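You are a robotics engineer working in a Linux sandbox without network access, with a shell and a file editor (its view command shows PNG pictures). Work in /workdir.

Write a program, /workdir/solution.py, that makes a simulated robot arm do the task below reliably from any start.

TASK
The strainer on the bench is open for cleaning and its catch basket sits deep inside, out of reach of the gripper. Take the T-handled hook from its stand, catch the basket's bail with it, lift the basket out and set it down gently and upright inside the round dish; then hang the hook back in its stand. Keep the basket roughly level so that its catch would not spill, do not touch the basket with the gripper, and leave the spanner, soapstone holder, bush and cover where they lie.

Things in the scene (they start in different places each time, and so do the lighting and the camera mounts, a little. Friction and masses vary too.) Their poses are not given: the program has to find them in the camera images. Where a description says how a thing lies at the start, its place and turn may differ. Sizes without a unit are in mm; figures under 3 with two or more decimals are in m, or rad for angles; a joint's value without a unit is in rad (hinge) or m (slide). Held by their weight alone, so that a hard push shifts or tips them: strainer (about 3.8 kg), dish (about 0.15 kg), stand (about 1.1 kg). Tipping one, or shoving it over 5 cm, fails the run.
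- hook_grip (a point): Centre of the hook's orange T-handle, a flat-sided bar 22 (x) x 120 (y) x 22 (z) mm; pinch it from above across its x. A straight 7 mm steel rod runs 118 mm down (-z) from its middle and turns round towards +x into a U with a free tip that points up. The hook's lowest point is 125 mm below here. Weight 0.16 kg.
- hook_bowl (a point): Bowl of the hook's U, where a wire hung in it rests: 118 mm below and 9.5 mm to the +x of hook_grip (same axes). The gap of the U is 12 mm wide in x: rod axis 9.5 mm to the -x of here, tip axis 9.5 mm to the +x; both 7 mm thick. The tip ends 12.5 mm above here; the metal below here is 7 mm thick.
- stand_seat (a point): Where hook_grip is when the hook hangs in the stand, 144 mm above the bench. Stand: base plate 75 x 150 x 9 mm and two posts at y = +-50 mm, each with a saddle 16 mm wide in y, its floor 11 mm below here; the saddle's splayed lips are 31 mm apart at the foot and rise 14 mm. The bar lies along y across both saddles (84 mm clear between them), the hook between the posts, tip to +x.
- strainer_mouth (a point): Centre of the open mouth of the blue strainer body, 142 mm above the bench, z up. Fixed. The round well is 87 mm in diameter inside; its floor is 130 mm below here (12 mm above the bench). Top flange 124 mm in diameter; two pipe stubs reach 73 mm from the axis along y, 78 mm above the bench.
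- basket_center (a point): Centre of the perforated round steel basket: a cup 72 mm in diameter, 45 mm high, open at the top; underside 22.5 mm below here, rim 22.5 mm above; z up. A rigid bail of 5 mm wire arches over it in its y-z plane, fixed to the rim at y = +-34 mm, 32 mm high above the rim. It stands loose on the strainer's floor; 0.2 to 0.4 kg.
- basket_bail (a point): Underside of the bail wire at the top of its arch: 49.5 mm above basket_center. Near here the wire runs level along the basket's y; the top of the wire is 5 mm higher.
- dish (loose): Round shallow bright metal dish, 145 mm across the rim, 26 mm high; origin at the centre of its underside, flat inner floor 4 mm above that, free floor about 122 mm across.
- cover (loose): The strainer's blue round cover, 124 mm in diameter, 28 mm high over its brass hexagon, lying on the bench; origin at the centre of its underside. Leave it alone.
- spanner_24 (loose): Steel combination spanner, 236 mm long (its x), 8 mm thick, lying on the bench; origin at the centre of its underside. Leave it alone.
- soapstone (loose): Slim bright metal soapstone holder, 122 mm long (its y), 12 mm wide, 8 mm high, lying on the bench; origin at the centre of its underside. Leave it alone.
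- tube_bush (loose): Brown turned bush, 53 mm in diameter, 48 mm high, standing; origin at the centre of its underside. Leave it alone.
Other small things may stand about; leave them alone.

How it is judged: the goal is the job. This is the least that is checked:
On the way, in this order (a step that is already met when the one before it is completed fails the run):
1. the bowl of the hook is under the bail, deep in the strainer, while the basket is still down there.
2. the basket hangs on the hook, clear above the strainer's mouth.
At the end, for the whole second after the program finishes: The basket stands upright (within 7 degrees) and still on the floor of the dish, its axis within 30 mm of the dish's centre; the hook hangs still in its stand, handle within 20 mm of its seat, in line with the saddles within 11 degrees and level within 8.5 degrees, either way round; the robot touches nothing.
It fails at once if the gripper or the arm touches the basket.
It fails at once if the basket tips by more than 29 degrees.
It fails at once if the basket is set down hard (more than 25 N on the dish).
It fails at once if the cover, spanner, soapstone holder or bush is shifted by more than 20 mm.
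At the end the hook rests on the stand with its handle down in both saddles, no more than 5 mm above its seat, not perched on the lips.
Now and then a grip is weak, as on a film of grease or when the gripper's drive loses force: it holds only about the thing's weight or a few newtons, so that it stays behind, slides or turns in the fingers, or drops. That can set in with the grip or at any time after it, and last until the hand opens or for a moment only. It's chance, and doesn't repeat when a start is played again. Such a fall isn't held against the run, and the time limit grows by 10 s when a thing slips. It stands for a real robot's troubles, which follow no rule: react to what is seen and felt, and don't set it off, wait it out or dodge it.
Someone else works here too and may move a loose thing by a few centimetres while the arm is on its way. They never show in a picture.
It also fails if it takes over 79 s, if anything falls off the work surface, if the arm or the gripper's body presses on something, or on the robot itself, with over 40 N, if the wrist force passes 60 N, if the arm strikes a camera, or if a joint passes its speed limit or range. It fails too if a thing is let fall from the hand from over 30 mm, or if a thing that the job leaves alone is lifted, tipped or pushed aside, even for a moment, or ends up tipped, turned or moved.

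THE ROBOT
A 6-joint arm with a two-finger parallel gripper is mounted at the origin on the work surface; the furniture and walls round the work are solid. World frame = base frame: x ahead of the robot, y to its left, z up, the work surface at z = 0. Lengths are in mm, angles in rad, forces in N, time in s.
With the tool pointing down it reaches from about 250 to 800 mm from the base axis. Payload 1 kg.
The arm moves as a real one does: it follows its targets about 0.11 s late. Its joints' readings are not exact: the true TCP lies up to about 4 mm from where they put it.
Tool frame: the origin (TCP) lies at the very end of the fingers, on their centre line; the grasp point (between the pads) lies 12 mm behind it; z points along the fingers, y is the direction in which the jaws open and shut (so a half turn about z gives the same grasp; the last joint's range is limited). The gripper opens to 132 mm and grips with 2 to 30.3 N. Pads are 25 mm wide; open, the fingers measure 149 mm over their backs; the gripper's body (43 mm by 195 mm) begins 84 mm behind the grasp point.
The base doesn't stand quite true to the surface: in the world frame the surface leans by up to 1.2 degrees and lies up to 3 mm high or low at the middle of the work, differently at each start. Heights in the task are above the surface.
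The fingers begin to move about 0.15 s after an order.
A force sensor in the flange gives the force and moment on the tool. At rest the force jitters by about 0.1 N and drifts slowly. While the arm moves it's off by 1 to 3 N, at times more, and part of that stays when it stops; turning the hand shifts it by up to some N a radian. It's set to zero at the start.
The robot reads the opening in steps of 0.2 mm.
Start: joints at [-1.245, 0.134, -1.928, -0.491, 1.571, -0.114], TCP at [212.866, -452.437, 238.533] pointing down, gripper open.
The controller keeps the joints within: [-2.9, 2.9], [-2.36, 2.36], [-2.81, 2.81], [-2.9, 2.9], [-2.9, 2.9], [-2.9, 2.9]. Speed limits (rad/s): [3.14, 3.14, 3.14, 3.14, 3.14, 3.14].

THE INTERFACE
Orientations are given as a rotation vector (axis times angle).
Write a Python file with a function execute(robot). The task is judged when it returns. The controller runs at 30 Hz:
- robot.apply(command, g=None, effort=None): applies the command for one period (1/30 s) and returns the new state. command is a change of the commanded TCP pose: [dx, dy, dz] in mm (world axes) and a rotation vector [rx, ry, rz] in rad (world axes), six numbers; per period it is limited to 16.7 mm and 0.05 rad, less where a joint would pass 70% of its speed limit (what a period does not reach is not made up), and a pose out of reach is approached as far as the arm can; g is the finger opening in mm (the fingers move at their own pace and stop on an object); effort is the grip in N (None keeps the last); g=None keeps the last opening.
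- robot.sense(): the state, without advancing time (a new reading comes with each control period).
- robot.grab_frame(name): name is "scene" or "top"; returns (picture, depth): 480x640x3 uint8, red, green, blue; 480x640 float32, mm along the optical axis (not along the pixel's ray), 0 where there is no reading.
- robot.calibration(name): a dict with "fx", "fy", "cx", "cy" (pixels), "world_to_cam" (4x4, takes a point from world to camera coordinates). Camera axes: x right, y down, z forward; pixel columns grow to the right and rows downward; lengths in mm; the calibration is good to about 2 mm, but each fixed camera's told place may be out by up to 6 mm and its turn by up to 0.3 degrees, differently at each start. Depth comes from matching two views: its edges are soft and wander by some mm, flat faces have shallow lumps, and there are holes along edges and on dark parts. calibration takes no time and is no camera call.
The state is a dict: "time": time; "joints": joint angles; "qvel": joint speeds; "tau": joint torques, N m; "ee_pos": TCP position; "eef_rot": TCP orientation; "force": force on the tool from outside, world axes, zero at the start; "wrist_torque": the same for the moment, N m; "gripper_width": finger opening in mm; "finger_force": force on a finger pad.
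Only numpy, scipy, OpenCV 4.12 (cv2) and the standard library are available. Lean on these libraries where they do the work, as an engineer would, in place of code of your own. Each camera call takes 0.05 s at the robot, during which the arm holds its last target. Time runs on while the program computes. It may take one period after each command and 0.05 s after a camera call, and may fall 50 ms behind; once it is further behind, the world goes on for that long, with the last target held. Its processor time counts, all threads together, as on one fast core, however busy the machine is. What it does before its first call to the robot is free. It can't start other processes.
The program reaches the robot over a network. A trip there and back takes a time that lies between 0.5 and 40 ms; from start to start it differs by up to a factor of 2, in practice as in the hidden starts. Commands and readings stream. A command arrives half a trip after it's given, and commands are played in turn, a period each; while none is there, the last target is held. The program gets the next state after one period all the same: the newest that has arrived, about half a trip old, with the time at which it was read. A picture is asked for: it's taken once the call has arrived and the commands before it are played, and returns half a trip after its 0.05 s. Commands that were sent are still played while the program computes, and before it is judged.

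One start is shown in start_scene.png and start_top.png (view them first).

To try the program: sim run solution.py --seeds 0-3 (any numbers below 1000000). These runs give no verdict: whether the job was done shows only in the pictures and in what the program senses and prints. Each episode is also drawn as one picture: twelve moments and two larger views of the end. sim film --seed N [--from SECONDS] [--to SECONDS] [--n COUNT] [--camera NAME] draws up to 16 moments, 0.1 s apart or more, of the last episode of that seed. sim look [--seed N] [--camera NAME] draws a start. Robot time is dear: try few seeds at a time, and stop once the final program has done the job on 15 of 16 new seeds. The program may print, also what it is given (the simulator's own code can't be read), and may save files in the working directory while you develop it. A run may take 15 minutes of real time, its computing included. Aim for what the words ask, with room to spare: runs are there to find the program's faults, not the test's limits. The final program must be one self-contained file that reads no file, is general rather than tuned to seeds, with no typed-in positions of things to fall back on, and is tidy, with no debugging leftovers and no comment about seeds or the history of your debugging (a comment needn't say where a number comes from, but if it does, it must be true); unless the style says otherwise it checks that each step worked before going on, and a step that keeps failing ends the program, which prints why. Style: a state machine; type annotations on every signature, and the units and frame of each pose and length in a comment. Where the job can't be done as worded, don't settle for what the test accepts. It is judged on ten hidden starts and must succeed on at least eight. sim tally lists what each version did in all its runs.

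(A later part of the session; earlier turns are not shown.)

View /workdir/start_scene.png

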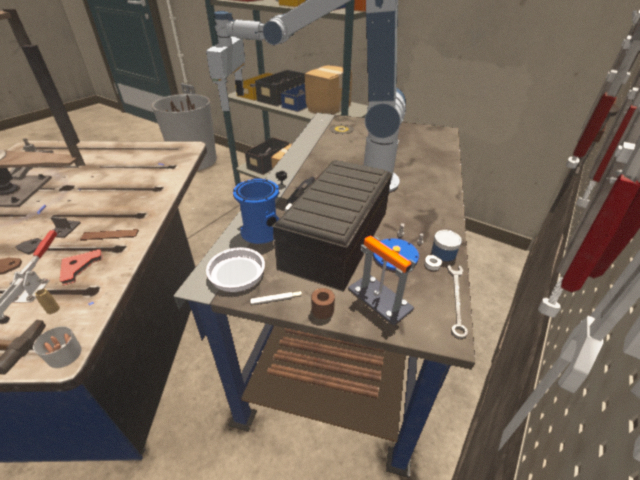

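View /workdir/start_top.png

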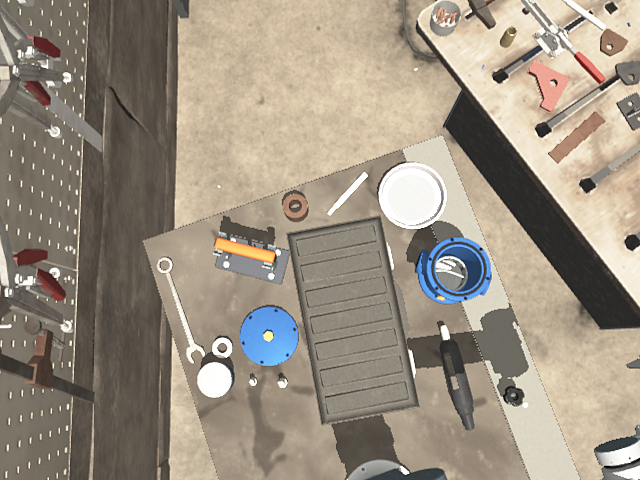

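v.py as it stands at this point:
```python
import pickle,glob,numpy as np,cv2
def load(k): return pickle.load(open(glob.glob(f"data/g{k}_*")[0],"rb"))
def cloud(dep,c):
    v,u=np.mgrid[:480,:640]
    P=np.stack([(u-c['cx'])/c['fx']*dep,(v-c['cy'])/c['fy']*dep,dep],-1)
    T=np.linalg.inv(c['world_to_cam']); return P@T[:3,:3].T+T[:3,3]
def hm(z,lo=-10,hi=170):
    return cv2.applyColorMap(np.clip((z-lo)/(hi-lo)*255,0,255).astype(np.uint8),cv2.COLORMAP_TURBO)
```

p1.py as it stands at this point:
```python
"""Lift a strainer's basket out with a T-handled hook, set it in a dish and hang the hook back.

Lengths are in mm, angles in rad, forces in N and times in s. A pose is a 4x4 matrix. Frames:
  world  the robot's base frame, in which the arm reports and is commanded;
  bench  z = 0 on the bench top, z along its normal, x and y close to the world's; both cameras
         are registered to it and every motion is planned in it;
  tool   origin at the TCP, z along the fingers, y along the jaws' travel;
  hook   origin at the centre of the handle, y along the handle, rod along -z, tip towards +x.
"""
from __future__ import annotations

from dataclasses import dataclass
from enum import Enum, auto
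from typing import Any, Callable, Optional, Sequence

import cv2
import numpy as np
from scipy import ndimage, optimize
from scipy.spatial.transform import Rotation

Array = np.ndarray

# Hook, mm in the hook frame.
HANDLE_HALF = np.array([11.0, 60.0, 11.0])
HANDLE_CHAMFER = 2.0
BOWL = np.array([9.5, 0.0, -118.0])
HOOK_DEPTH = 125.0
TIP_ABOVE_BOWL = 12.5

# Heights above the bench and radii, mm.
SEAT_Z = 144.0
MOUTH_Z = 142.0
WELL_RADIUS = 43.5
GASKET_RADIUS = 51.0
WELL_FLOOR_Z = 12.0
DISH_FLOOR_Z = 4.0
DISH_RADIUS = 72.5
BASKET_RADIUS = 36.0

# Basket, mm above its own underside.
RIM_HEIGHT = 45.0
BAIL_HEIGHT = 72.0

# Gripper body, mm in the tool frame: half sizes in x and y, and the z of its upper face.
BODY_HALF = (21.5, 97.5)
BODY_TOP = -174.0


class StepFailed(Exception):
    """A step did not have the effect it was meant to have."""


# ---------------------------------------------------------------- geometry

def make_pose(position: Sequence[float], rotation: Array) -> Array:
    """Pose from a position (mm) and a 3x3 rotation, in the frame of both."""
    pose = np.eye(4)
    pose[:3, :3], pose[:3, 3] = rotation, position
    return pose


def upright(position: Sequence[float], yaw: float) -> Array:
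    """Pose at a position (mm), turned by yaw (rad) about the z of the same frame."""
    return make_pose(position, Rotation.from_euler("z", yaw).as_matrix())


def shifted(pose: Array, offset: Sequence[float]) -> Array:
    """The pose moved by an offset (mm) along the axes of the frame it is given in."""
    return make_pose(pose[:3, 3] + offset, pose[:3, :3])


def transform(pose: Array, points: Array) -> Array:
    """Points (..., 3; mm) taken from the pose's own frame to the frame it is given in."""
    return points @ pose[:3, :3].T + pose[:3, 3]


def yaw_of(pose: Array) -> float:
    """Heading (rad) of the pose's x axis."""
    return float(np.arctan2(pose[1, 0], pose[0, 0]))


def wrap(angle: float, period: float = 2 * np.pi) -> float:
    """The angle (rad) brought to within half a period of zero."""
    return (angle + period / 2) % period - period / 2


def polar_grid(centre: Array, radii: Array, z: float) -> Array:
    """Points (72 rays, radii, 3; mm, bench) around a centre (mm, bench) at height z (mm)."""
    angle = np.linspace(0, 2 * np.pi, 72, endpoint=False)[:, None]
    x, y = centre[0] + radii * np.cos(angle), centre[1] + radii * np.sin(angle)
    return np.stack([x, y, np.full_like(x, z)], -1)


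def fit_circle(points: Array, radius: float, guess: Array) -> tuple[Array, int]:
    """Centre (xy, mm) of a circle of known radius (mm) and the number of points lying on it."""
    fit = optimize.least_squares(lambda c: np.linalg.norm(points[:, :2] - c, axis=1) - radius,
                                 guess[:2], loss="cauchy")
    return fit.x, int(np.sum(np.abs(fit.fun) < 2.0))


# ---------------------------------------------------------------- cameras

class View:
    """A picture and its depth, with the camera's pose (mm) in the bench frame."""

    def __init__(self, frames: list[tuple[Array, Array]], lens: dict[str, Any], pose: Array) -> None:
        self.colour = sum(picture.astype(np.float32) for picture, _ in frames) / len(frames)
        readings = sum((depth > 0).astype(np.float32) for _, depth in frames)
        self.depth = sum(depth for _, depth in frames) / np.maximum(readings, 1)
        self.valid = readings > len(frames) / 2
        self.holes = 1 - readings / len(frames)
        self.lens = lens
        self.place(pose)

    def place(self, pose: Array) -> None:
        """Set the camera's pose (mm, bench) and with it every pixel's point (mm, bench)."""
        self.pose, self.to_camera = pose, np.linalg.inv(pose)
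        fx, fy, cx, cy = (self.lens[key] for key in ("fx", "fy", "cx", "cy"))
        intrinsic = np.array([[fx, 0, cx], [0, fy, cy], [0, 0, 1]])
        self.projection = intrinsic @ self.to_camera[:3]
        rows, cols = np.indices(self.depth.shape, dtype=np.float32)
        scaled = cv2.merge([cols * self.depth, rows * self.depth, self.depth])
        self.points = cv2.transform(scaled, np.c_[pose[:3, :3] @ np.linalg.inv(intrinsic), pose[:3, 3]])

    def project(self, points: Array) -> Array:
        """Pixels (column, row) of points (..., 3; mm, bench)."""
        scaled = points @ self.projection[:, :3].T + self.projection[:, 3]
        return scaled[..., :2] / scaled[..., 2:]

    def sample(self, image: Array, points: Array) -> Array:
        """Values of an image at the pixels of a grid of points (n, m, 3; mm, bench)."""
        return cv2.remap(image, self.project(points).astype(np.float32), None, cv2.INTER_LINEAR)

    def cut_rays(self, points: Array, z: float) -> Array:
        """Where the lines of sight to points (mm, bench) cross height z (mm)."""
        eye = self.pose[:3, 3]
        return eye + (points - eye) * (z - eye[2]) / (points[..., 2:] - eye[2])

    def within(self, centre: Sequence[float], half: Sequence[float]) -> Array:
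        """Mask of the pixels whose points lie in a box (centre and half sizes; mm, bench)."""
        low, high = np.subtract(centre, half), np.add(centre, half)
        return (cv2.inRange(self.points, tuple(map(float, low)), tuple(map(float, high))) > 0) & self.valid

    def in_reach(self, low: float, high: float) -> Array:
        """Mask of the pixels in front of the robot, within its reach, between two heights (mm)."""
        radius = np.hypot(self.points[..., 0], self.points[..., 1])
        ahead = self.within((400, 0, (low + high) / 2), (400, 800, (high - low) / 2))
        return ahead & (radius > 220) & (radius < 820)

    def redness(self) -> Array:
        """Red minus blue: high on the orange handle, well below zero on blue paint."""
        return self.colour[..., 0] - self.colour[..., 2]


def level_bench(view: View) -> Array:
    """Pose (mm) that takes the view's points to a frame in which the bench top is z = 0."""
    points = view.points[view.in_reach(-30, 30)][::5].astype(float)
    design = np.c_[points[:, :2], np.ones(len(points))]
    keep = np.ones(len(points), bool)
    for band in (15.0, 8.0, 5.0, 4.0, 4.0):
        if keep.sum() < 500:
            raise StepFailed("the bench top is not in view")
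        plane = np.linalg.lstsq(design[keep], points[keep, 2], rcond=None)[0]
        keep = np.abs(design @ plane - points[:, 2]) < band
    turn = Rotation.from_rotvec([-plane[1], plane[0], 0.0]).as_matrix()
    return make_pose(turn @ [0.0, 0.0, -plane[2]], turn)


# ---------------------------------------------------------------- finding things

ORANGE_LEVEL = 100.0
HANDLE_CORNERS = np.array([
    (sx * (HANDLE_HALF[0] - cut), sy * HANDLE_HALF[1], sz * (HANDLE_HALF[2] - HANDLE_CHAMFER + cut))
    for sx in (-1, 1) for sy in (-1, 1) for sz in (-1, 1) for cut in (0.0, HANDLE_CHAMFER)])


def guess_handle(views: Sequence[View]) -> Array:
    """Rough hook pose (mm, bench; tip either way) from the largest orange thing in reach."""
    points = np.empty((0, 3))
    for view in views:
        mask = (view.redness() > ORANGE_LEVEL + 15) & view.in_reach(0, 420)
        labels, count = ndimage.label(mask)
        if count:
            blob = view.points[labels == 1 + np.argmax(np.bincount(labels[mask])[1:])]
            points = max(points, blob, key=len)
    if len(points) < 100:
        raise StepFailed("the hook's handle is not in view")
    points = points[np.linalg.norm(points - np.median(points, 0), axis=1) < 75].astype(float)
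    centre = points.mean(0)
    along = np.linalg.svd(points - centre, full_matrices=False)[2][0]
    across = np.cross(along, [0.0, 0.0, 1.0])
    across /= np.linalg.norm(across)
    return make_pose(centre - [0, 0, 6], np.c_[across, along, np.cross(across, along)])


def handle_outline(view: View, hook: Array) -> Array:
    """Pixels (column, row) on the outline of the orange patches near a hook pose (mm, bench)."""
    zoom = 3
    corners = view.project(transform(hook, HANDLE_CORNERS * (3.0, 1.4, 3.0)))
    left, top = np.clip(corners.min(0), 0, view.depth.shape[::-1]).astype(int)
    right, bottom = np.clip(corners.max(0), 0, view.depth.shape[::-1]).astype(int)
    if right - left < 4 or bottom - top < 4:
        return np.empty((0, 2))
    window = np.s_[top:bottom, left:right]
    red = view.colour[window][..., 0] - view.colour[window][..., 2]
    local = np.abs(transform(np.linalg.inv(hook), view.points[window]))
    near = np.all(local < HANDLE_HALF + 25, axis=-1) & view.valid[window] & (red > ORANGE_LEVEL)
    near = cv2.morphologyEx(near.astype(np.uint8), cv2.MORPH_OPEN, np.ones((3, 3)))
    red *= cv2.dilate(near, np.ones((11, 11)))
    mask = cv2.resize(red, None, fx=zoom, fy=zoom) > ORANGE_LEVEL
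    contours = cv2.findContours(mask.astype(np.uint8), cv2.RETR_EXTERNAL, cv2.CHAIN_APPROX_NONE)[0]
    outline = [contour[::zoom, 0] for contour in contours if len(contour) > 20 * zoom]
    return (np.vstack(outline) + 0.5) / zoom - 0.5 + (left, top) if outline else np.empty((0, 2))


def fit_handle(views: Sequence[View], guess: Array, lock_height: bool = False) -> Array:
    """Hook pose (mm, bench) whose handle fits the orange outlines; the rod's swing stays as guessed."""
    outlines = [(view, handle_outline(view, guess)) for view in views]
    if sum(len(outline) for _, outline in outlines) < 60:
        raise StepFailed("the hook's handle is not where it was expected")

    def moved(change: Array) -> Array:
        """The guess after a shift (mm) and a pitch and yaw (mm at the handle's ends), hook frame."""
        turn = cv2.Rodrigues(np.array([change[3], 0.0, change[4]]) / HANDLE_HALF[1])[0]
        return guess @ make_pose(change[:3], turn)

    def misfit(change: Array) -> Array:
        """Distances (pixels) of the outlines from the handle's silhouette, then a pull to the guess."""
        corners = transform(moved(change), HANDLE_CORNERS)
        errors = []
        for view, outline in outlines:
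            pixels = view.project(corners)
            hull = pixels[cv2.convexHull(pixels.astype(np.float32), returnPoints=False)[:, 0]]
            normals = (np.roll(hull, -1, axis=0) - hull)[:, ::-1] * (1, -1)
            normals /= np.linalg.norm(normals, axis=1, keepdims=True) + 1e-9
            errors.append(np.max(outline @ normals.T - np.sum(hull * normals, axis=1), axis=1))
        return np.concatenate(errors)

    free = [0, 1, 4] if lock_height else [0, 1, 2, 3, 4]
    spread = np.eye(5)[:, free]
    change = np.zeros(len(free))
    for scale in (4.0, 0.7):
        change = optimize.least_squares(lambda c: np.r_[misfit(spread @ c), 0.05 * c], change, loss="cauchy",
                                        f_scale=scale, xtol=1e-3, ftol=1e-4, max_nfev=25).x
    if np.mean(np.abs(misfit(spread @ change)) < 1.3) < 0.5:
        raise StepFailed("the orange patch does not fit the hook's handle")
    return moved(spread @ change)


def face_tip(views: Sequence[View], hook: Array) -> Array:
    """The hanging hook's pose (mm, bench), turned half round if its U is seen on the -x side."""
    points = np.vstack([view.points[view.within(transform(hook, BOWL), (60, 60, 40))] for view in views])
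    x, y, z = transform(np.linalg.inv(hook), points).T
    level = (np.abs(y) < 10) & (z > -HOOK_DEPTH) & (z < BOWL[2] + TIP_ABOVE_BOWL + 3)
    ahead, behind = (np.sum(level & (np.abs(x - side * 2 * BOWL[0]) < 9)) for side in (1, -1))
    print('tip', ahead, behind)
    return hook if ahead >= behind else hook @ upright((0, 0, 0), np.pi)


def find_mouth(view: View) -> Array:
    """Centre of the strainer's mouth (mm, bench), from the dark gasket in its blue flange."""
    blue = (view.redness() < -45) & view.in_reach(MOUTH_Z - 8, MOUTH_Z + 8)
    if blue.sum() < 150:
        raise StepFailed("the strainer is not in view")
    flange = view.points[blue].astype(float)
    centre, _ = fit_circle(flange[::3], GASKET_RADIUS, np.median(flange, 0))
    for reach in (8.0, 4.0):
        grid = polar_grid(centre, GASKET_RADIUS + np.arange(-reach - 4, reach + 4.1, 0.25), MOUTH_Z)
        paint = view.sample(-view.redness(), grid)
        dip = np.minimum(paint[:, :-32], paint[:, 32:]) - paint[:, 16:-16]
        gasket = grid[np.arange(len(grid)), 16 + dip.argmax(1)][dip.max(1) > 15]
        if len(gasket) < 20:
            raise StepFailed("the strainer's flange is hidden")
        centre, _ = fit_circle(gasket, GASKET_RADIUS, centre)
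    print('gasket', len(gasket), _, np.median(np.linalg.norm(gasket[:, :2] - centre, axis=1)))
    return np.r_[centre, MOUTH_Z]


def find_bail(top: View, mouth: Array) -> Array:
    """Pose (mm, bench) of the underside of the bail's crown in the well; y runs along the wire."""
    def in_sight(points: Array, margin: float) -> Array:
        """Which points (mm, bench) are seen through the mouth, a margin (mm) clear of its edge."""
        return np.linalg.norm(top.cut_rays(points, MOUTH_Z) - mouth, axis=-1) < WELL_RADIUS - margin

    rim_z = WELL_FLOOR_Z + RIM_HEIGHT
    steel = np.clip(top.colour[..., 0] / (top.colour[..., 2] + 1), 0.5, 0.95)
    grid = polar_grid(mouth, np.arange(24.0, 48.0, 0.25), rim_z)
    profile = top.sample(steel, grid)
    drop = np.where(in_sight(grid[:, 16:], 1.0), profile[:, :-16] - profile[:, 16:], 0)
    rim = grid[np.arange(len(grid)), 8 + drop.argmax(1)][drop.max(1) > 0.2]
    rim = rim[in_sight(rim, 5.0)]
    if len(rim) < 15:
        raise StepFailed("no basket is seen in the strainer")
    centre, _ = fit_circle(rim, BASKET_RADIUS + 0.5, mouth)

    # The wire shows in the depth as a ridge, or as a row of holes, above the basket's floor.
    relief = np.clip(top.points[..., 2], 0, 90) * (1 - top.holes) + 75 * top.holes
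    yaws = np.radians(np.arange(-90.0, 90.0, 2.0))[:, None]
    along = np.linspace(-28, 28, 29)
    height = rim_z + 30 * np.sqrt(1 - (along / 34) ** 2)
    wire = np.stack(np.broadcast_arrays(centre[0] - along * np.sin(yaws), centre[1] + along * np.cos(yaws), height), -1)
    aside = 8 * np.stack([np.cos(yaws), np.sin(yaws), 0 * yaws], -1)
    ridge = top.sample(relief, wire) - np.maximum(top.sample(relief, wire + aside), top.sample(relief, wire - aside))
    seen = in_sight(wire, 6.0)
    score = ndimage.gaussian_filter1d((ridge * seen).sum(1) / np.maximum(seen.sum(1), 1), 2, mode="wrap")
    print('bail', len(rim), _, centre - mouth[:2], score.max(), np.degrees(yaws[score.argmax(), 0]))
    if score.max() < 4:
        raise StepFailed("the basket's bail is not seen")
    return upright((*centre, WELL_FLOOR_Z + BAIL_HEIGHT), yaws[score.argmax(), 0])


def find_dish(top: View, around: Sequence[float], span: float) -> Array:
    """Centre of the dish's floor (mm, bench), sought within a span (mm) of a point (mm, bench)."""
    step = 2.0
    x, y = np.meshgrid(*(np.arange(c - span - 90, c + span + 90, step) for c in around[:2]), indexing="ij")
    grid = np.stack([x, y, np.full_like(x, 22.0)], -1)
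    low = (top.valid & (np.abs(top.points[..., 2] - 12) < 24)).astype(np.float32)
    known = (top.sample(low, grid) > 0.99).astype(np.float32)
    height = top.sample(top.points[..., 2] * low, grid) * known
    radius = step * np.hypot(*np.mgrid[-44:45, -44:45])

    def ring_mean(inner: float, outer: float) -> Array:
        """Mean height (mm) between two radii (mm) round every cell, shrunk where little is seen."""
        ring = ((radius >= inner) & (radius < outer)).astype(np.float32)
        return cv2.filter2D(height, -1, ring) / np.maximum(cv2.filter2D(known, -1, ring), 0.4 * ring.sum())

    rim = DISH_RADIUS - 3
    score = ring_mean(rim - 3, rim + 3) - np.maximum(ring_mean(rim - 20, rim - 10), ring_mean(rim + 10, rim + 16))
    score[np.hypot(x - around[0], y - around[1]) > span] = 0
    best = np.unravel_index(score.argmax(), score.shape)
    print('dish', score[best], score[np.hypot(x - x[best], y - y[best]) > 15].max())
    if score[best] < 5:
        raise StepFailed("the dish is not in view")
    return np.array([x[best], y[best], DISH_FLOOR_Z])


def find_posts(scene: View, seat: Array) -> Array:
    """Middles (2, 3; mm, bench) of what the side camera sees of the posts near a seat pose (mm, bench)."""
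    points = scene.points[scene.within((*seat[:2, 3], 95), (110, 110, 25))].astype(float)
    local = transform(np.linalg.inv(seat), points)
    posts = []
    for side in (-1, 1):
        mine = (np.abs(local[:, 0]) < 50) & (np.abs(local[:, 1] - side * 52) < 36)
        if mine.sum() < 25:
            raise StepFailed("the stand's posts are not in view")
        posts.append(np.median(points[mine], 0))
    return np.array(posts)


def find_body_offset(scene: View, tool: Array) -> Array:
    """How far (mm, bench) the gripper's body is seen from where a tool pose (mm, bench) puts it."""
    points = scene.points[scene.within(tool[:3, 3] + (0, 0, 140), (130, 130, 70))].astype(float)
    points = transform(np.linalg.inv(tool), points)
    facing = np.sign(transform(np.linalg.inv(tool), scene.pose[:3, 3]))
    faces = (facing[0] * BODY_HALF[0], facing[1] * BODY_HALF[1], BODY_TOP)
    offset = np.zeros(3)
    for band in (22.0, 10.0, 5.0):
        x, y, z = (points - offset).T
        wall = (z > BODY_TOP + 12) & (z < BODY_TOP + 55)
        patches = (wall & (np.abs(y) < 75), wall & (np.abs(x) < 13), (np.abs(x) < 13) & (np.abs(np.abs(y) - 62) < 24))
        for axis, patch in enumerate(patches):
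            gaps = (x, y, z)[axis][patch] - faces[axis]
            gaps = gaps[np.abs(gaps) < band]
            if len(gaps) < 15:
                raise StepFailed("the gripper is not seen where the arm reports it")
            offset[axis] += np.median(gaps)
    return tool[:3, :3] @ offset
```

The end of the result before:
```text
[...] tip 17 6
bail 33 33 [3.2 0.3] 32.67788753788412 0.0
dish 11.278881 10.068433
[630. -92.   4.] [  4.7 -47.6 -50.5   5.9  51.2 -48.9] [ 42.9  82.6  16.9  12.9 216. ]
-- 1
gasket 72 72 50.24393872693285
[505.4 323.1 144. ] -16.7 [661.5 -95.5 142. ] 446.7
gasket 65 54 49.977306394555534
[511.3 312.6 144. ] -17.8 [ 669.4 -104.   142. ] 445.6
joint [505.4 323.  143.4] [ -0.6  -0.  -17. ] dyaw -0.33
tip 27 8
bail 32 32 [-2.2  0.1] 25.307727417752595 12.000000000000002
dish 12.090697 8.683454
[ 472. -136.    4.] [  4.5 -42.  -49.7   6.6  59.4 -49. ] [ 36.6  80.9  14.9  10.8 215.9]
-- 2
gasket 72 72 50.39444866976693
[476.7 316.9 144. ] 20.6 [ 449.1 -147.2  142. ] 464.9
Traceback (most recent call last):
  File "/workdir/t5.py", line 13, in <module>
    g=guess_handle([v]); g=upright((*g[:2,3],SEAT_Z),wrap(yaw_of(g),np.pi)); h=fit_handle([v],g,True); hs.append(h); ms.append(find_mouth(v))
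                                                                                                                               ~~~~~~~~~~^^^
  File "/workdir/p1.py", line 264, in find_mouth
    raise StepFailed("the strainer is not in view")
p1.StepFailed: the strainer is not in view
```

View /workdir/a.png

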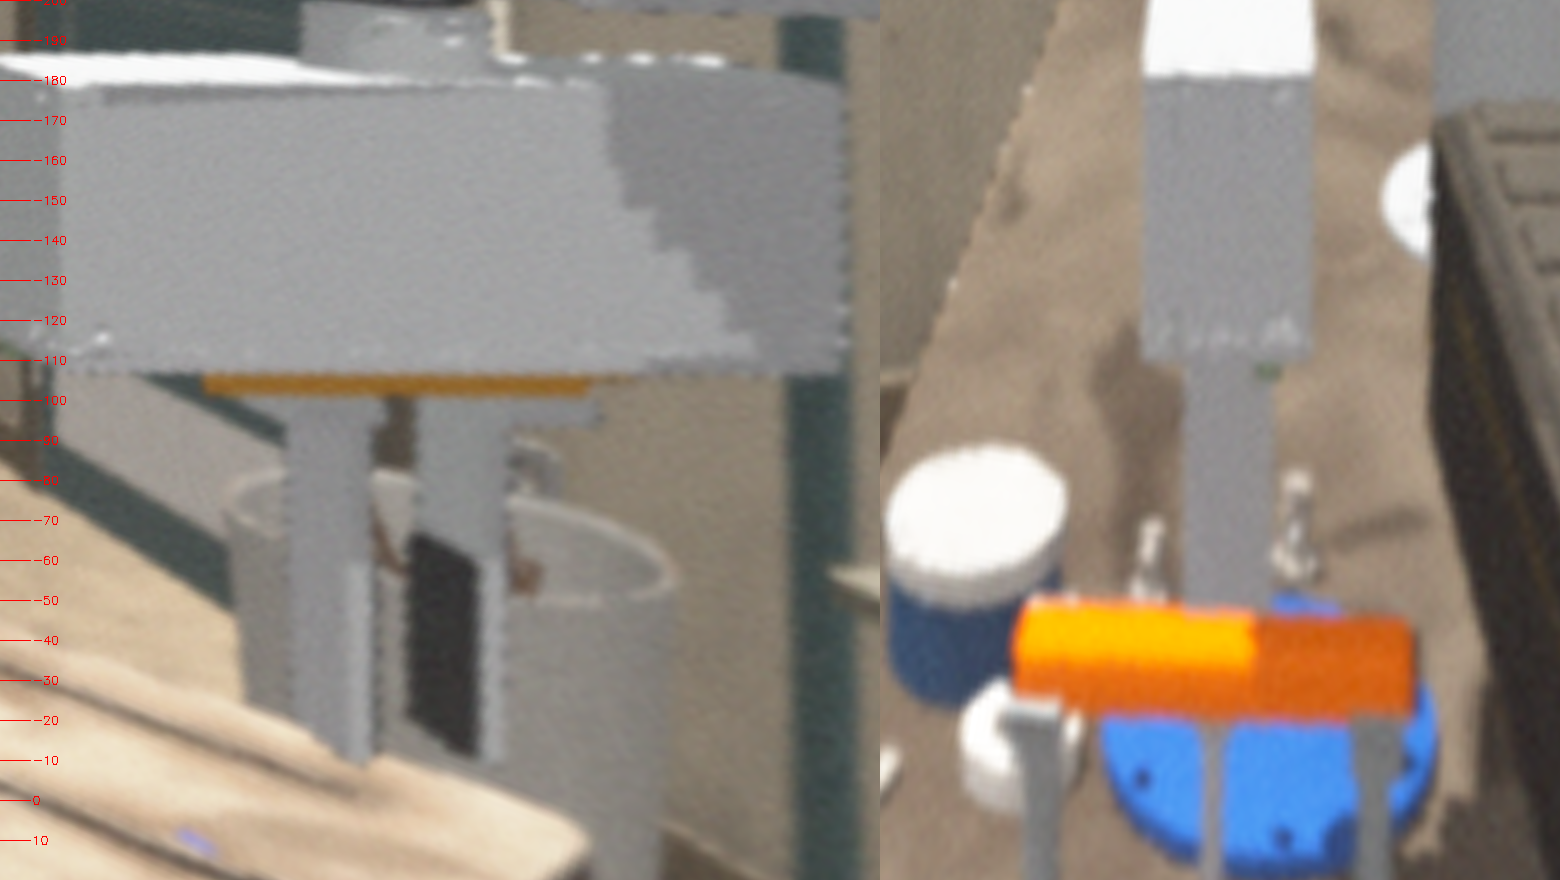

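```bash
cd /workdir; python3 - <<'E'
s=open('p1.py').read()
s=s.replace("GASKET_RADIUS = 51.0","GASKET_RADIUS = 50.3").replace("if blue.sum() < 150","if blue.sum() < 60")
s=s.replace("[dip.max(1) > 15]","[dip.max(1) > 10]")
a=s.index("def find_dish"); b=s.index("def find_posts")
s=s[:a]+'''def match_dish(top: View, around: Sequence[float], span: float, step: float) -> tuple[Array, float]:
    """Best place (xy; mm, bench) for a bright raised ring within a span (mm) of a point, and its score."""
    x, y = np.meshgrid(*(np.arange(c - span - 90, c + span + 90, step) for c in around[:2]), indexing="ij")
    grid = np.stack([x, y, np.full_like(x, 22.0)], -1)
    height = top.sample(top.points, grid)[..., 2]
    known = ((top.sample(top.holes, grid) < 0.4) & (np.abs(height - 12) < 24)).astype(np.float32)
    brightness = top.sample(top.colour, grid)[..., 2] / 255
    cells = int(88 / step)
    radius = step * np.hypot(*np.mgrid[-cells:cells + 1, -cells:cells + 1])

    def ring_mean(values: Array, inner: float, outer: float) -> Array:
        """Mean between two radii (mm) round every cell, shrunk where little of the ring is seen."""
        ring = ((radius >= inner) & (radius < outer)).astype(np.float32)
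        return cv2.filter2D(values * known, -1, ring) / np.maximum(cv2.filter2D(known, -1, ring), 0.4 * ring.sum())

    rim = DISH_RADIUS - 3
    beside = np.maximum(ring_mean(height, rim - 20, rim - 10), ring_mean(height, rim + 10, rim + 16))
    score = (ring_mean(height, rim - 3, rim + 3) - beside) * ring_mean(brightness, 30, rim)
    score[np.hypot(x - around[0], y - around[1]) > span] = 0
    best = np.unravel_index(score.argmax(), score.shape)
    print('dish', score[best], score[np.hypot(x - x[best], y - y[best]) > 15].max(initial=0))
    return np.array([x[best], y[best]]), float(score[best])


def find_dish(top: View, around: Sequence[float], span: float) -> Array:
    """Centre of the dish's floor (mm, bench), sought within a span (mm) of a point (mm, bench)."""
    rough, _ = match_dish(top, around, span, 4.0)
    centre, score = match_dish(top, rough, 8.0, 2.0)
    if score < 4:
        raise StepFailed("the dish is not in view")
    return np.r_[centre, DISH_FLOOR_Z]


'''+s[b:]
open('p1.py','w').write(s)
E
python3 t5.py 0 6
```

View /workdir/a.png

```text
-- 0
gasket 72 72 50.27443771801673
[466.3 292.5 144. ] 16.3 [ 463.4 -164.8  142. ] 457.4
gasket 46 41 49.74116872024819
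[456.4 292.7 144. ] 18.7 [ 454.7 -164.6  142. ] 457.4
joint [466.2 292.7 143.7] [ 1.6 -0.  16.5] dyaw -0.14
tip 17 5
bail 33 33 [3.2 0.3] 32.579883630483174 0.0
dish 10.319474 3.4084249
dish 10.858153 0.0
[630. -92.   4.] [  4.6 -47.8 -50.5   5.8  51.  -49.1] [45.9 63.  10.9 10.7 68.7]
-- 1
gasket 72 72 50.28024767503223
[505.4 323.1 144. ] -16.7 [661.5 -95.5 142. ] 446.7
gasket 68 68 49.83188885704641
[511.3 312.6 144. ] -17.8 [ 669.5 -103.2  142. ] 444.9
joint [505.4 322.8 143.2] [ -0.5  -0.  -17. ] dyaw -0.37
tip 27 8
bail 32 32 [-2.2  0.2] 25.27399832095665 12.000000000000002
dish 10.221923 3.1469543
dish 11.120571 0.0
[ 472. -136.    4.] [  4.7 -42.2 -49.7   6.8  59.3 -48.8] [33.8 58.7 13.8 10.7 69. ]
-- 2
gasket 72 72 50.4249855093332
[476.7 316.9 144. ] 20.6 [ 449.1 -147.3  142. ] 465.0
Traceback (most recent call last):
  File "/workdir/t5.py", line 13, in <module>
    g=guess_handle([v]); g=upright((*g[:2,3],SEAT_Z),wrap(yaw_of(g),np.pi)); h=fit_handle([v],g,True); hs.append(h); ms.append(find_mouth(v))
                                                                                                                               ~~~~~~~~~~^^^
  File "/workdir/p1.py", line 264, in find_mouth
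    raise StepFailed("the strainer is not in view")
p1.StepFailed: the strainer is not in view
```

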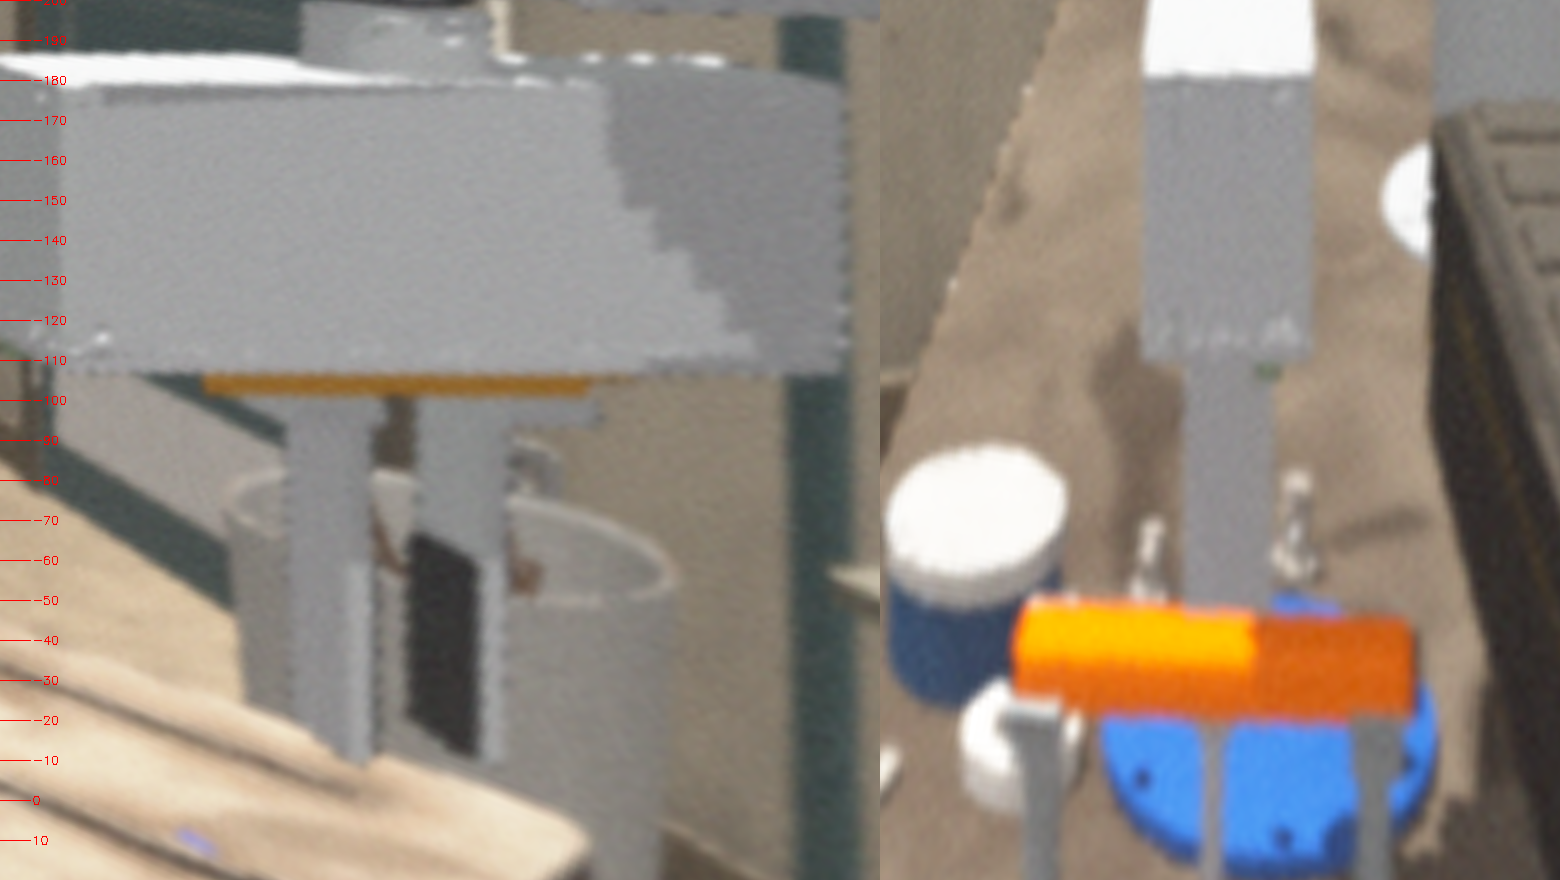

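```bash
cd /workdir; python3 - <<'E'
from v import load
from p1 import *
for k in range(6):
  d=load(k)
  for n in('top','scene'):
    v=View(d[n][:3],d[n+'_cal'],np.linalg.inv(d[n+'_cal']['world_to_cam'])); L=level_bench(v); v.place(L@v.pose)
    b=(v.redness()<-45)&v.in_reach(60,200); print(k,n,L[2].round(3),b.sum(),np.percentile(v.points[b][:,2],[50,75,90]))
E
```

```text
0 top [-0.    -0.011  1.    -3.675] 1880 [124.20505524 137.4787178  141.00709686]
0 scene [ 4.000e-03 -1.500e-02  1.000e+00 -7.061e+00] 1599 [116.02823639 135.46420288 140.43357849]
1 top [ 1.700e-02 -4.000e-03  1.000e+00 -5.613e+00] 1783 [121.14678192 137.57966614 140.80350647]
1 scene [ 1.600e-02 -3.000e-03  1.000e+00 -3.025e+00] 2514 [113.61698914 136.62837982 141.29046936]
2 top [-0.007 -0.016  1.     3.743] 1681 [127.91907501 139.26272583 141.78741455]
2 scene [ 0.01   0.019  1.    -5.79 ] 1432 [102.68819046 119.57938576 124.13882141]
3 top [-2.000e-02 -2.000e-03  1.000e+00  9.465e+00] 1719 [125.53993225 137.90856171 140.98000183]
3 scene [-2.2000e-02 -3.0000e-03  1.0000e+00  1.6835e+01] 1674 [113.84841156 135.56667709 141.23533478]
4 top [ 1.50e-02  3.00e-03  1.00e+00 -7.02e+00] 1813 [126.41532135 139.31669617 142.09550781]
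4 scene [ 1.4000e-02  3.0000e-03  1.0000e+00 -1.1933e+01] 2062 [115.88378525 137.6571312  141.86209106]
5 top [ 0.    -0.017  1.     4.078] 1358 [128.8711319  138.88020706 141.55868988]
5 scene [ 2.000e-03 -1.500e-02  1.000e+00  2.167e+00] 2387 [113.67285919 136.81404114 141.45448914]
```

```bash
cd /workdir; python3 - <<'E'
s=open('p1.py').read()
a=s.index("    points = view.points[view.in_reach(-30, 30)]"); b=s.index("    turn = Rotation.from_rotvec([-plane[1]")
s=s[:a]+'''    points = view.points[view.in_reach(-30, 30)][::3].astype(float)
    if len(points) < 1000:
        raise StepFailed("the bench top is not in view")
    design, z = np.c_[points[:, :2], np.ones(len(points))], points[:, 2]
    triples = np.random.default_rng(0).integers(len(points), size=(200, 3))
    trials = (np.linalg.pinv(design[triples]) @ z[triples, None])[..., 0]
    plane = trials[np.argmax(np.sum(np.abs(trials @ design[::10].T - z[::10]) < 2.5, axis=1))]
    for _ in range(4):
        keep = np.abs(design @ plane - z) < 4.0
        plane = np.linalg.lstsq(design[keep], z[keep], rcond=None)[0]
'''+s[b:]
open('p1.py','w').write(s)
E
python3 t5.py 0 6 && echo ok
```

```text
-- 0
gasket 72 72 50.28108306636835
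[466.2 292.5 144. ] 16.3 [ 463.4 -164.8  142. ] 457.4
gasket 46 41 49.67075203694765
[456.4 292.8 144. ] 18.7 [ 454.5 -164.8  142. ] 457.6
joint [466.2 292.7 143.7] [ 1.5 -0.  16.5] dyaw -0.13
tip 17 5
bail 33 33 [3.1 0.3] 32.65163370362613 0.0
dish 10.357162 3.409944
dish 10.880161 0.0
[630. -92.   4.] [  4.7 -47.8 -50.5   5.9  51.1 -49. ] [217.4 312.7  20.1  17.1 109. ]
-- 1
gasket 72 72 50.280341294164785
[505.4 323.1 144. ] -16.7 [661.6 -95.5 142. ] 446.8
gasket 68 68 49.81375782701993
[511.2 312.6 144. ] -17.8 [ 669.4 -103.4  142. ] 445.0
joint [505.4 322.9 143.2] [ -0.5  -0.  -17.1] dyaw -0.36
tip 27 8
bail 32 32 [-2.2  0.1] 25.156574854772366 12.000000000000002
dish 10.248784 3.15534
dish 11.116659 0.0
[ 472. -136.    4.] [  4.8 -42.1 -49.7   6.8  59.3 -48.8] [186.7 324.9  26.6  18.9 111.2]
-- 2
gasket 72 72 50.424995362636395
[476.6 316.9 144. ] 20.6 [ 449.1 -147.3  142. ] 465.0
gasket 50 49 50.0180030970937
[466.9 318.  144. ] 22.4 [ 440.5 -146.8  142. ] 465.6
joint [476.6 316.8 143.5] [ 2.3  0.  20.6] dyaw -0.15
tip 17 9
bail 35 35 [ 1.5 -1.3] 30.51668877696501 -20.0
dish 10.013402 3.4616668
dish 10.895711 0.0
[656. -84.   4.] [  7.9 -50.9 -48.1   6.1  48.  -49.1] [112.2 319.3  31.4  12.3  93.9]
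-- 3
gasket 72 72 50.282573889869695
[472.6 337.6 144. ] 16.8 [ 447.9 -143.8  142. ] 482.0
gasket 49 44 49.959634639747286
[471.9 339.1 144. ] 16.5 [ 447.7 -141.   142. ] 480.7
joint [472.7 337.2 143.9] [ 0.5  0.  16.7] dyaw -0.06
tip 16 10
bail 36 36 [-2.1  0.7] 23.39750686408763 8.0
dish 10.976732 3.889607
dish 11.129086 0.0
[ 606. -102.    4.] [  6.3 -50.6 -50.    5.7  49.6 -50.8] [108.9 336.6  38.6  14.2  88.2]
-- 4
gasket 72 72 50.17678464504931
[460.1 279.9 144. ] 13.5 [606.8 -83.2 142. ] 391.6
gasket 69 67 50.29489519244767
[455.8 274.5 144. ] 17.7 [609.9 -89.5 142. ] 395.4
joint [459.5 281.8 143.9] [ 2.1 -0.  14. ] dyaw -0.94
tip 14 3
bail 33 33 [4.5 0.6] 4.433933257669521 -2.0
dish 11.403938 3.5175836
dish 11.90515 0.0
[ 436. -134.    4.] [  9.3 -49.8 -48.1   8.3  49.3 -53.9] [105.9 308.8  20.6  13.4  87.6]
-- 5
gasket 72 72 50.11887876168613
[475.2 279.7 144. ] -14.7 [ 634.1 -114.3  142. ] 424.8
gasket 57 56 50.255144036056414
[474.  273.5 144. ] -17.0 [ 638.8 -119.7  142. ] 426.3
joint [474.9 279.2 146.1] [  2.3   0.  -15. ] dyaw -0.77
tip 21 0
bail 31 31 [ 0.1 -0.9] 26.03207447273978 36.0
dish 9.756403 3.767135
dish 9.763187 0.0
[ 470. -170.    4.] [  6.2 -48.4 -50.8   6.5  51.8 -55.6] [116.6 308.8  35.1  10.7  89.7]
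ok
```

View /workdir/a.png

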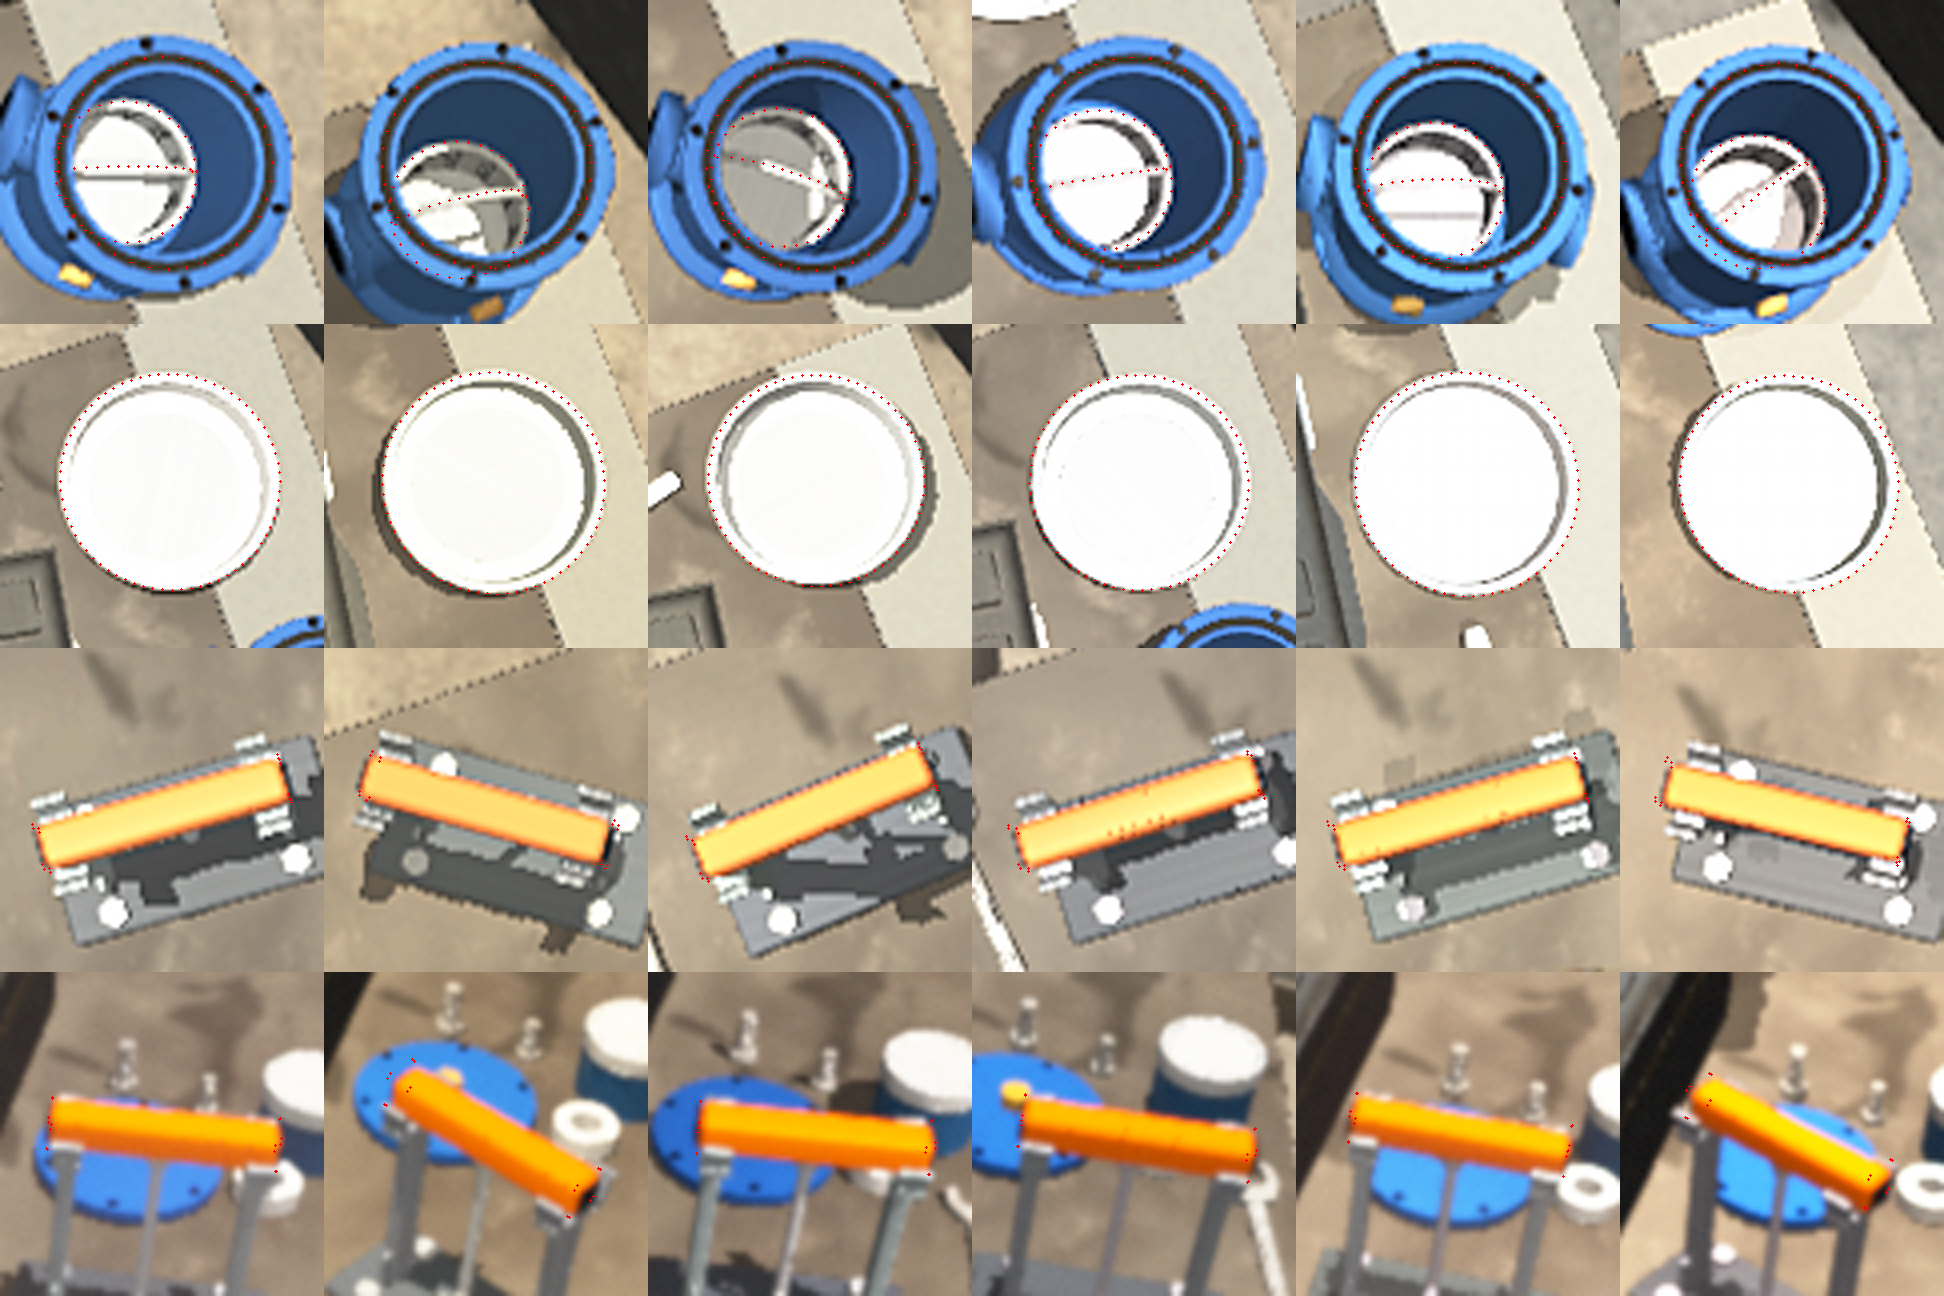

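```bash
cd /workdir; python3 - <<'E'
s=open('p1.py').read()
s=s.replace('''    red *= cv2.dilate(near, np.ones((11, 11)))
    mask = cv2.resize(red, None, fx=zoom, fy=zoom) > ORANGE_LEVEL
''','''    box = np.ones((5, 5))
    inner = cv2.dilate(red, box)
    halfway = (inner + np.minimum(cv2.erode(red, box), 0.5 * ORANGE_LEVEL)) / 2
    level = np.where(red > 1.5 * ORANGE_LEVEL, np.maximum(red - halfway, 1), red - halfway)
    level[(inner < ORANGE_LEVEL + 15) | (cv2.dilate(near, np.ones((11, 11))) == 0)] = -ORANGE_LEVEL
    mask = cv2.resize(level, None, fx=zoom, fy=zoom) > 0
''')
s=s.replace("HANDLE_HALF = np.array([11.0, 60.0, 11.0])","import os\nHANDLE_HALF = np.array([11.0, float(os.environ.get('L',60)), 11.0])").replace("HANDLE_CHAMFER = 2.0","HANDLE_CHAMFER = float(os.environ.get('C',2))")
s=s.replace("    if np.mean(np.abs(misfit","    print('  fit',np.mean(np.abs(misfit(spread @ change)) < 1.3).round(2),np.median(np.abs(misfit(spread @ change))).round(2),np.median(misfit(spread @ change)).round(2))\n    if np.mean(np.abs(misfit")
s=s.replace('''    ridge = top.sample(relief, wire) - np.maximum(top.sample(relief, wire + aside), top.sample(relief, wire - aside))
    seen = in_sight(wire, 6.0)
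    score = ndimage.gaussian_filter1d((ridge * seen).sum(1) / np.maximum(seen.sum(1), 1), 2, mode="wrap")
''','''    seen = in_sight(wire, 6.0)
    cuts = np.array([(top.sample(relief, wire + aside * mm / 8) * seen).sum(1) for mm in range(-12, 13)]) / np.maximum(seen.sum(1), 1)
    ridge = cuts[8:-8] - (cuts[:-16] + cuts[16:]) / 2
    score = ndimage.gaussian_filter1d(ridge.max(0), 2, mode="wrap")
    print('ridge', ridge[:, score.argmax()], 'free', optimize.least_squares(lambda c: np.linalg.norm(rim[:, :2] - c[:2], axis=1) - c[2], np.r_[centre, 36]).x - [*mouth[:2], 0], np.roll(score,-score.argmax())[15:-15].max())
''')
open('p1.py','w').write(s)
E
export OMP_NUM_THREADS=1 OPENBLAS_NUM_THREADS=1; python3 t5.py 0 6 | grep -v -e gasket -e dish;  for c in "58 3" "58 4" "59 3"; do set -- $c; echo $c; L=$1 C=$2 python3 t5.py 0 6 | grep -B1 joint | grep -v -e '--'| paste - -; done
```

```text
-- 0
  fit 0.99 0.36 -0.36
[466.3 292.3 144. ] 16.4 [ 463.4 -164.8  142. ] 457.2
  fit 0.88 0.6 -0.52
[458.1 293.4 144. ] 17.8 [ 454.5 -164.8  142. ] 458.2
  fit 0.92 0.41 -0.4
joint [466.2 292.7 143.6] [ 1.1 -0.  16.5] dyaw 0.08
tip 17 6
ridge [10.3 20.5 31.1 36.8 37.5 33.5 25.7 16.1  5.4] free [ 3.   1.8 37.7] 3.6820731869995704
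bail 33 33 [3.1 0.3] 35.68677103414387 0.0
[630. -92.   4.] [  3.  -47.3 -50.8   4.   51.6 -48.6] [84.4 69.7 14.4 16.2 71.2]
-- 1
  fit 0.93 0.34 -0.34
[505.5 323.1 144. ] -16.7 [661.6 -95.5 142. ] 446.8
  fit 0.79 0.57 -0.45
[511.1 312.5 144. ] -18.2 [ 669.4 -103.4  142. ] 445.0
  fit 0.87 0.41 -0.36
joint [505.4 322.8 143.5] [ -0.7  -0.  -17. ] dyaw -0.39
tip 27 8
ridge [25.7 32.8 34.8 33.7 29.7 22.7 13.3  2.9 -6.9] free [-3.3  0.9 37.5] 5.6803679679546955
bail 32 32 [-2.2  0.1] 33.27087818686255 10.0
[ 472. -136.    4.] [  4.8 -41.8 -50.1   7.   59.7 -48.8] [33.9 61.8 14.1 15.2 76.6]
-- 2
  fit 0.99 0.52 -0.52
[477.2 316.2 144. ] 21.3 [ 449.1 -147.3  142. ] 464.4
  fit 0.91 0.42 -0.41
[467.2 317.8 144. ] 21.6 [ 440.5 -146.8  142. ] 465.4
  fit 0.95 0.46 -0.46
joint [477.  316.6 143.7] [ 0.5  0.  21.1] dyaw -0.18
tip 17 8
ridge [29.7 36.4 40.3 41.2 37.2 27.9 15.   1.5 -9.3] free [ 1.1  0.  37.6] 3.920756739011378
bail 35 35 [ 1.5 -1.3] 38.75809485641898 -20.0
[656. -84.   4.] [  7.2 -49.5 -49.9   6.4  49.5 -47.7] [32.4 60.5 11.9 14.8 69.4]
-- 3
  fit 0.95 0.43 -0.43
[473.4 335.2 144. ] 16.9 [ 447.9 -143.8  142. ] 479.6
  fit 0.82 0.42 -0.34
[472.3 338.4 144. ] 16.9 [ 447.7 -141.   142. ] 480.1
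  fit 0.9 0.43 -0.39
joint [473.4 335.3 143.8] [ 0.2  0.  16.8] dyaw -0.11
tip 17 10
ridge [27.9 32.3 34.5 34.4 30.7 22.8 11.8  1.2 -6.6] free [-2.6  1.5 37.2] 5.816173876424498
bail 36 36 [-2.1  0.7] 33.38662233617612 6.000000000000001
[ 606. -102.    4.] [  6.2 -49.4 -50.1   5.9  50.8 -50.4] [33.1 62.8 12.6 12.9 71.7]
-- 4
  fit 0.97 0.53 -0.53
[460.1 280.3 144. ] 14.3 [606.8 -83.2 142. ] 391.9
  fit 0.87 0.76 -0.74
[459.2 275.8 144. ] 16.0 [609.9 -89.5 142. ] 395.3
  fit 0.91 0.57 -0.56
joint [459.7 281.7 143.8] [ 1.1  0.  14.1] dyaw -0.43
tip 15 4
ridge [ 33.8  35.3  35.2  30.5  15.8   1.4  -6.4 -12.8 -17.4] free [ 3.7  1.5 37.3] 1.5627318877136913
bail 33 33 [4.5 0.6] 33.860905621780894 -2.0
[ 436. -134.    4.] [  6.  -48.9 -48.8   4.3  50.2 -52.9] [37.9 66.  14.  14.4 67.3]
-- 5
  fit 0.93 0.38 -0.38
[475.2 279.4 144. ] -14.7 [ 634.1 -114.3  142. ] 424.5
  fit 0.78 0.61 -0.58
[474.9 270.8 144. ] -14.3 [ 638.8 -119.7  142. ] 423.6
  fit 0.85 0.47 -0.46
joint [475.2 279.2 143.5] [  0.6   0.  -14.9] dyaw -0.79
tip 28 6
ridge [28.8 33.5 34.9 33.9 30.9 24.9 16.6  5.8 -5.5] free [-1.1 -0.1 37.6] 6.897782677517709
bail 31 31 [ 0.1 -0.9] 33.72786843788608 36.0
[ 470. -170.    4.] [  5.2 -45.8 -49.6   5.8  54.4 -51.5] [32.2 61.  12.1 13.1 69.7]
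58 3
  fit 0.95 0.36 -0.26	joint [466.3 292.6 144. ] [ 0.1 -0.  16.5] dyaw -0.01
  fit 0.95 0.29 -0.25	joint [506.  324.9 143.6] [ -0.1  -0.  -16.9] dyaw -0.25
  fit 0.97 0.37 -0.27	joint [477.2 316.4 143.9] [ 0.1 -0.  21.4] dyaw -0.2
  fit 0.91 0.3 -0.18	joint [473.2 336.1 144. ] [-0.1  0.  17. ] dyaw -0.09
  fit 0.94 0.48 -0.44	joint [459.8 281.3 144. ] [ 0.1 -0.  14.6] dyaw -0.52
  fit 0.96 0.37 -0.33	joint [474.8 278.2 144.3] [  0.3   0.  -14.8] dyaw -0.58
58 4
  fit 0.95 0.24 -0.12	joint [466.3 292.6 144. ] [ 0.3 -0.  16.6] dyaw -0.04
  fit 0.95 0.25 -0.15	joint [506.  324.8 143.7] [  0.1   0.  -16.8] dyaw -0.22
  fit 0.99 0.35 -0.14	joint [477.2 316.4 144. ] [-0.   0.  21.3] dyaw -0.22
  fit 0.93 0.29 -0.04	joint [473.2 336.1 144. ] [-0.2  0.  17. ] dyaw -0.1
  fit 0.94 0.37 -0.3	joint [459.8 281.3 144.1] [-0.   0.  14.6] dyaw -0.54
  fit 0.96 0.28 -0.22	joint [474.8 278.2 144.4] [  0.2   0.  -14.7] dyaw -0.63
59 3
  fit 0.94 0.31 -0.28	joint [466.2 292.6 143.8] [ 0.5 -0.  16.6] dyaw -0.01
  fit 0.94 0.33 -0.29	joint [506.1 325.  143.2] [ -0.2  -0.  -16.9] dyaw -0.37
  fit 0.96 0.33 -0.29	joint [477.1 316.4 143.8] [ 0.2 -0.  21.3] dyaw -0.2
  fit 0.91 0.3 -0.22	joint [473.1 336.2 144. ] [ 0.1  0.  17. ] dyaw -0.09
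  fit 0.95 0.48 -0.45	joint [459.8 281.3 143.9] [ 0.4 -0.  14.5] dyaw -0.52
  fit 0.95 0.4 -0.38	joint [474.8 278.1 144.2] [  0.5   0.  -14.8] dyaw -0.62
```

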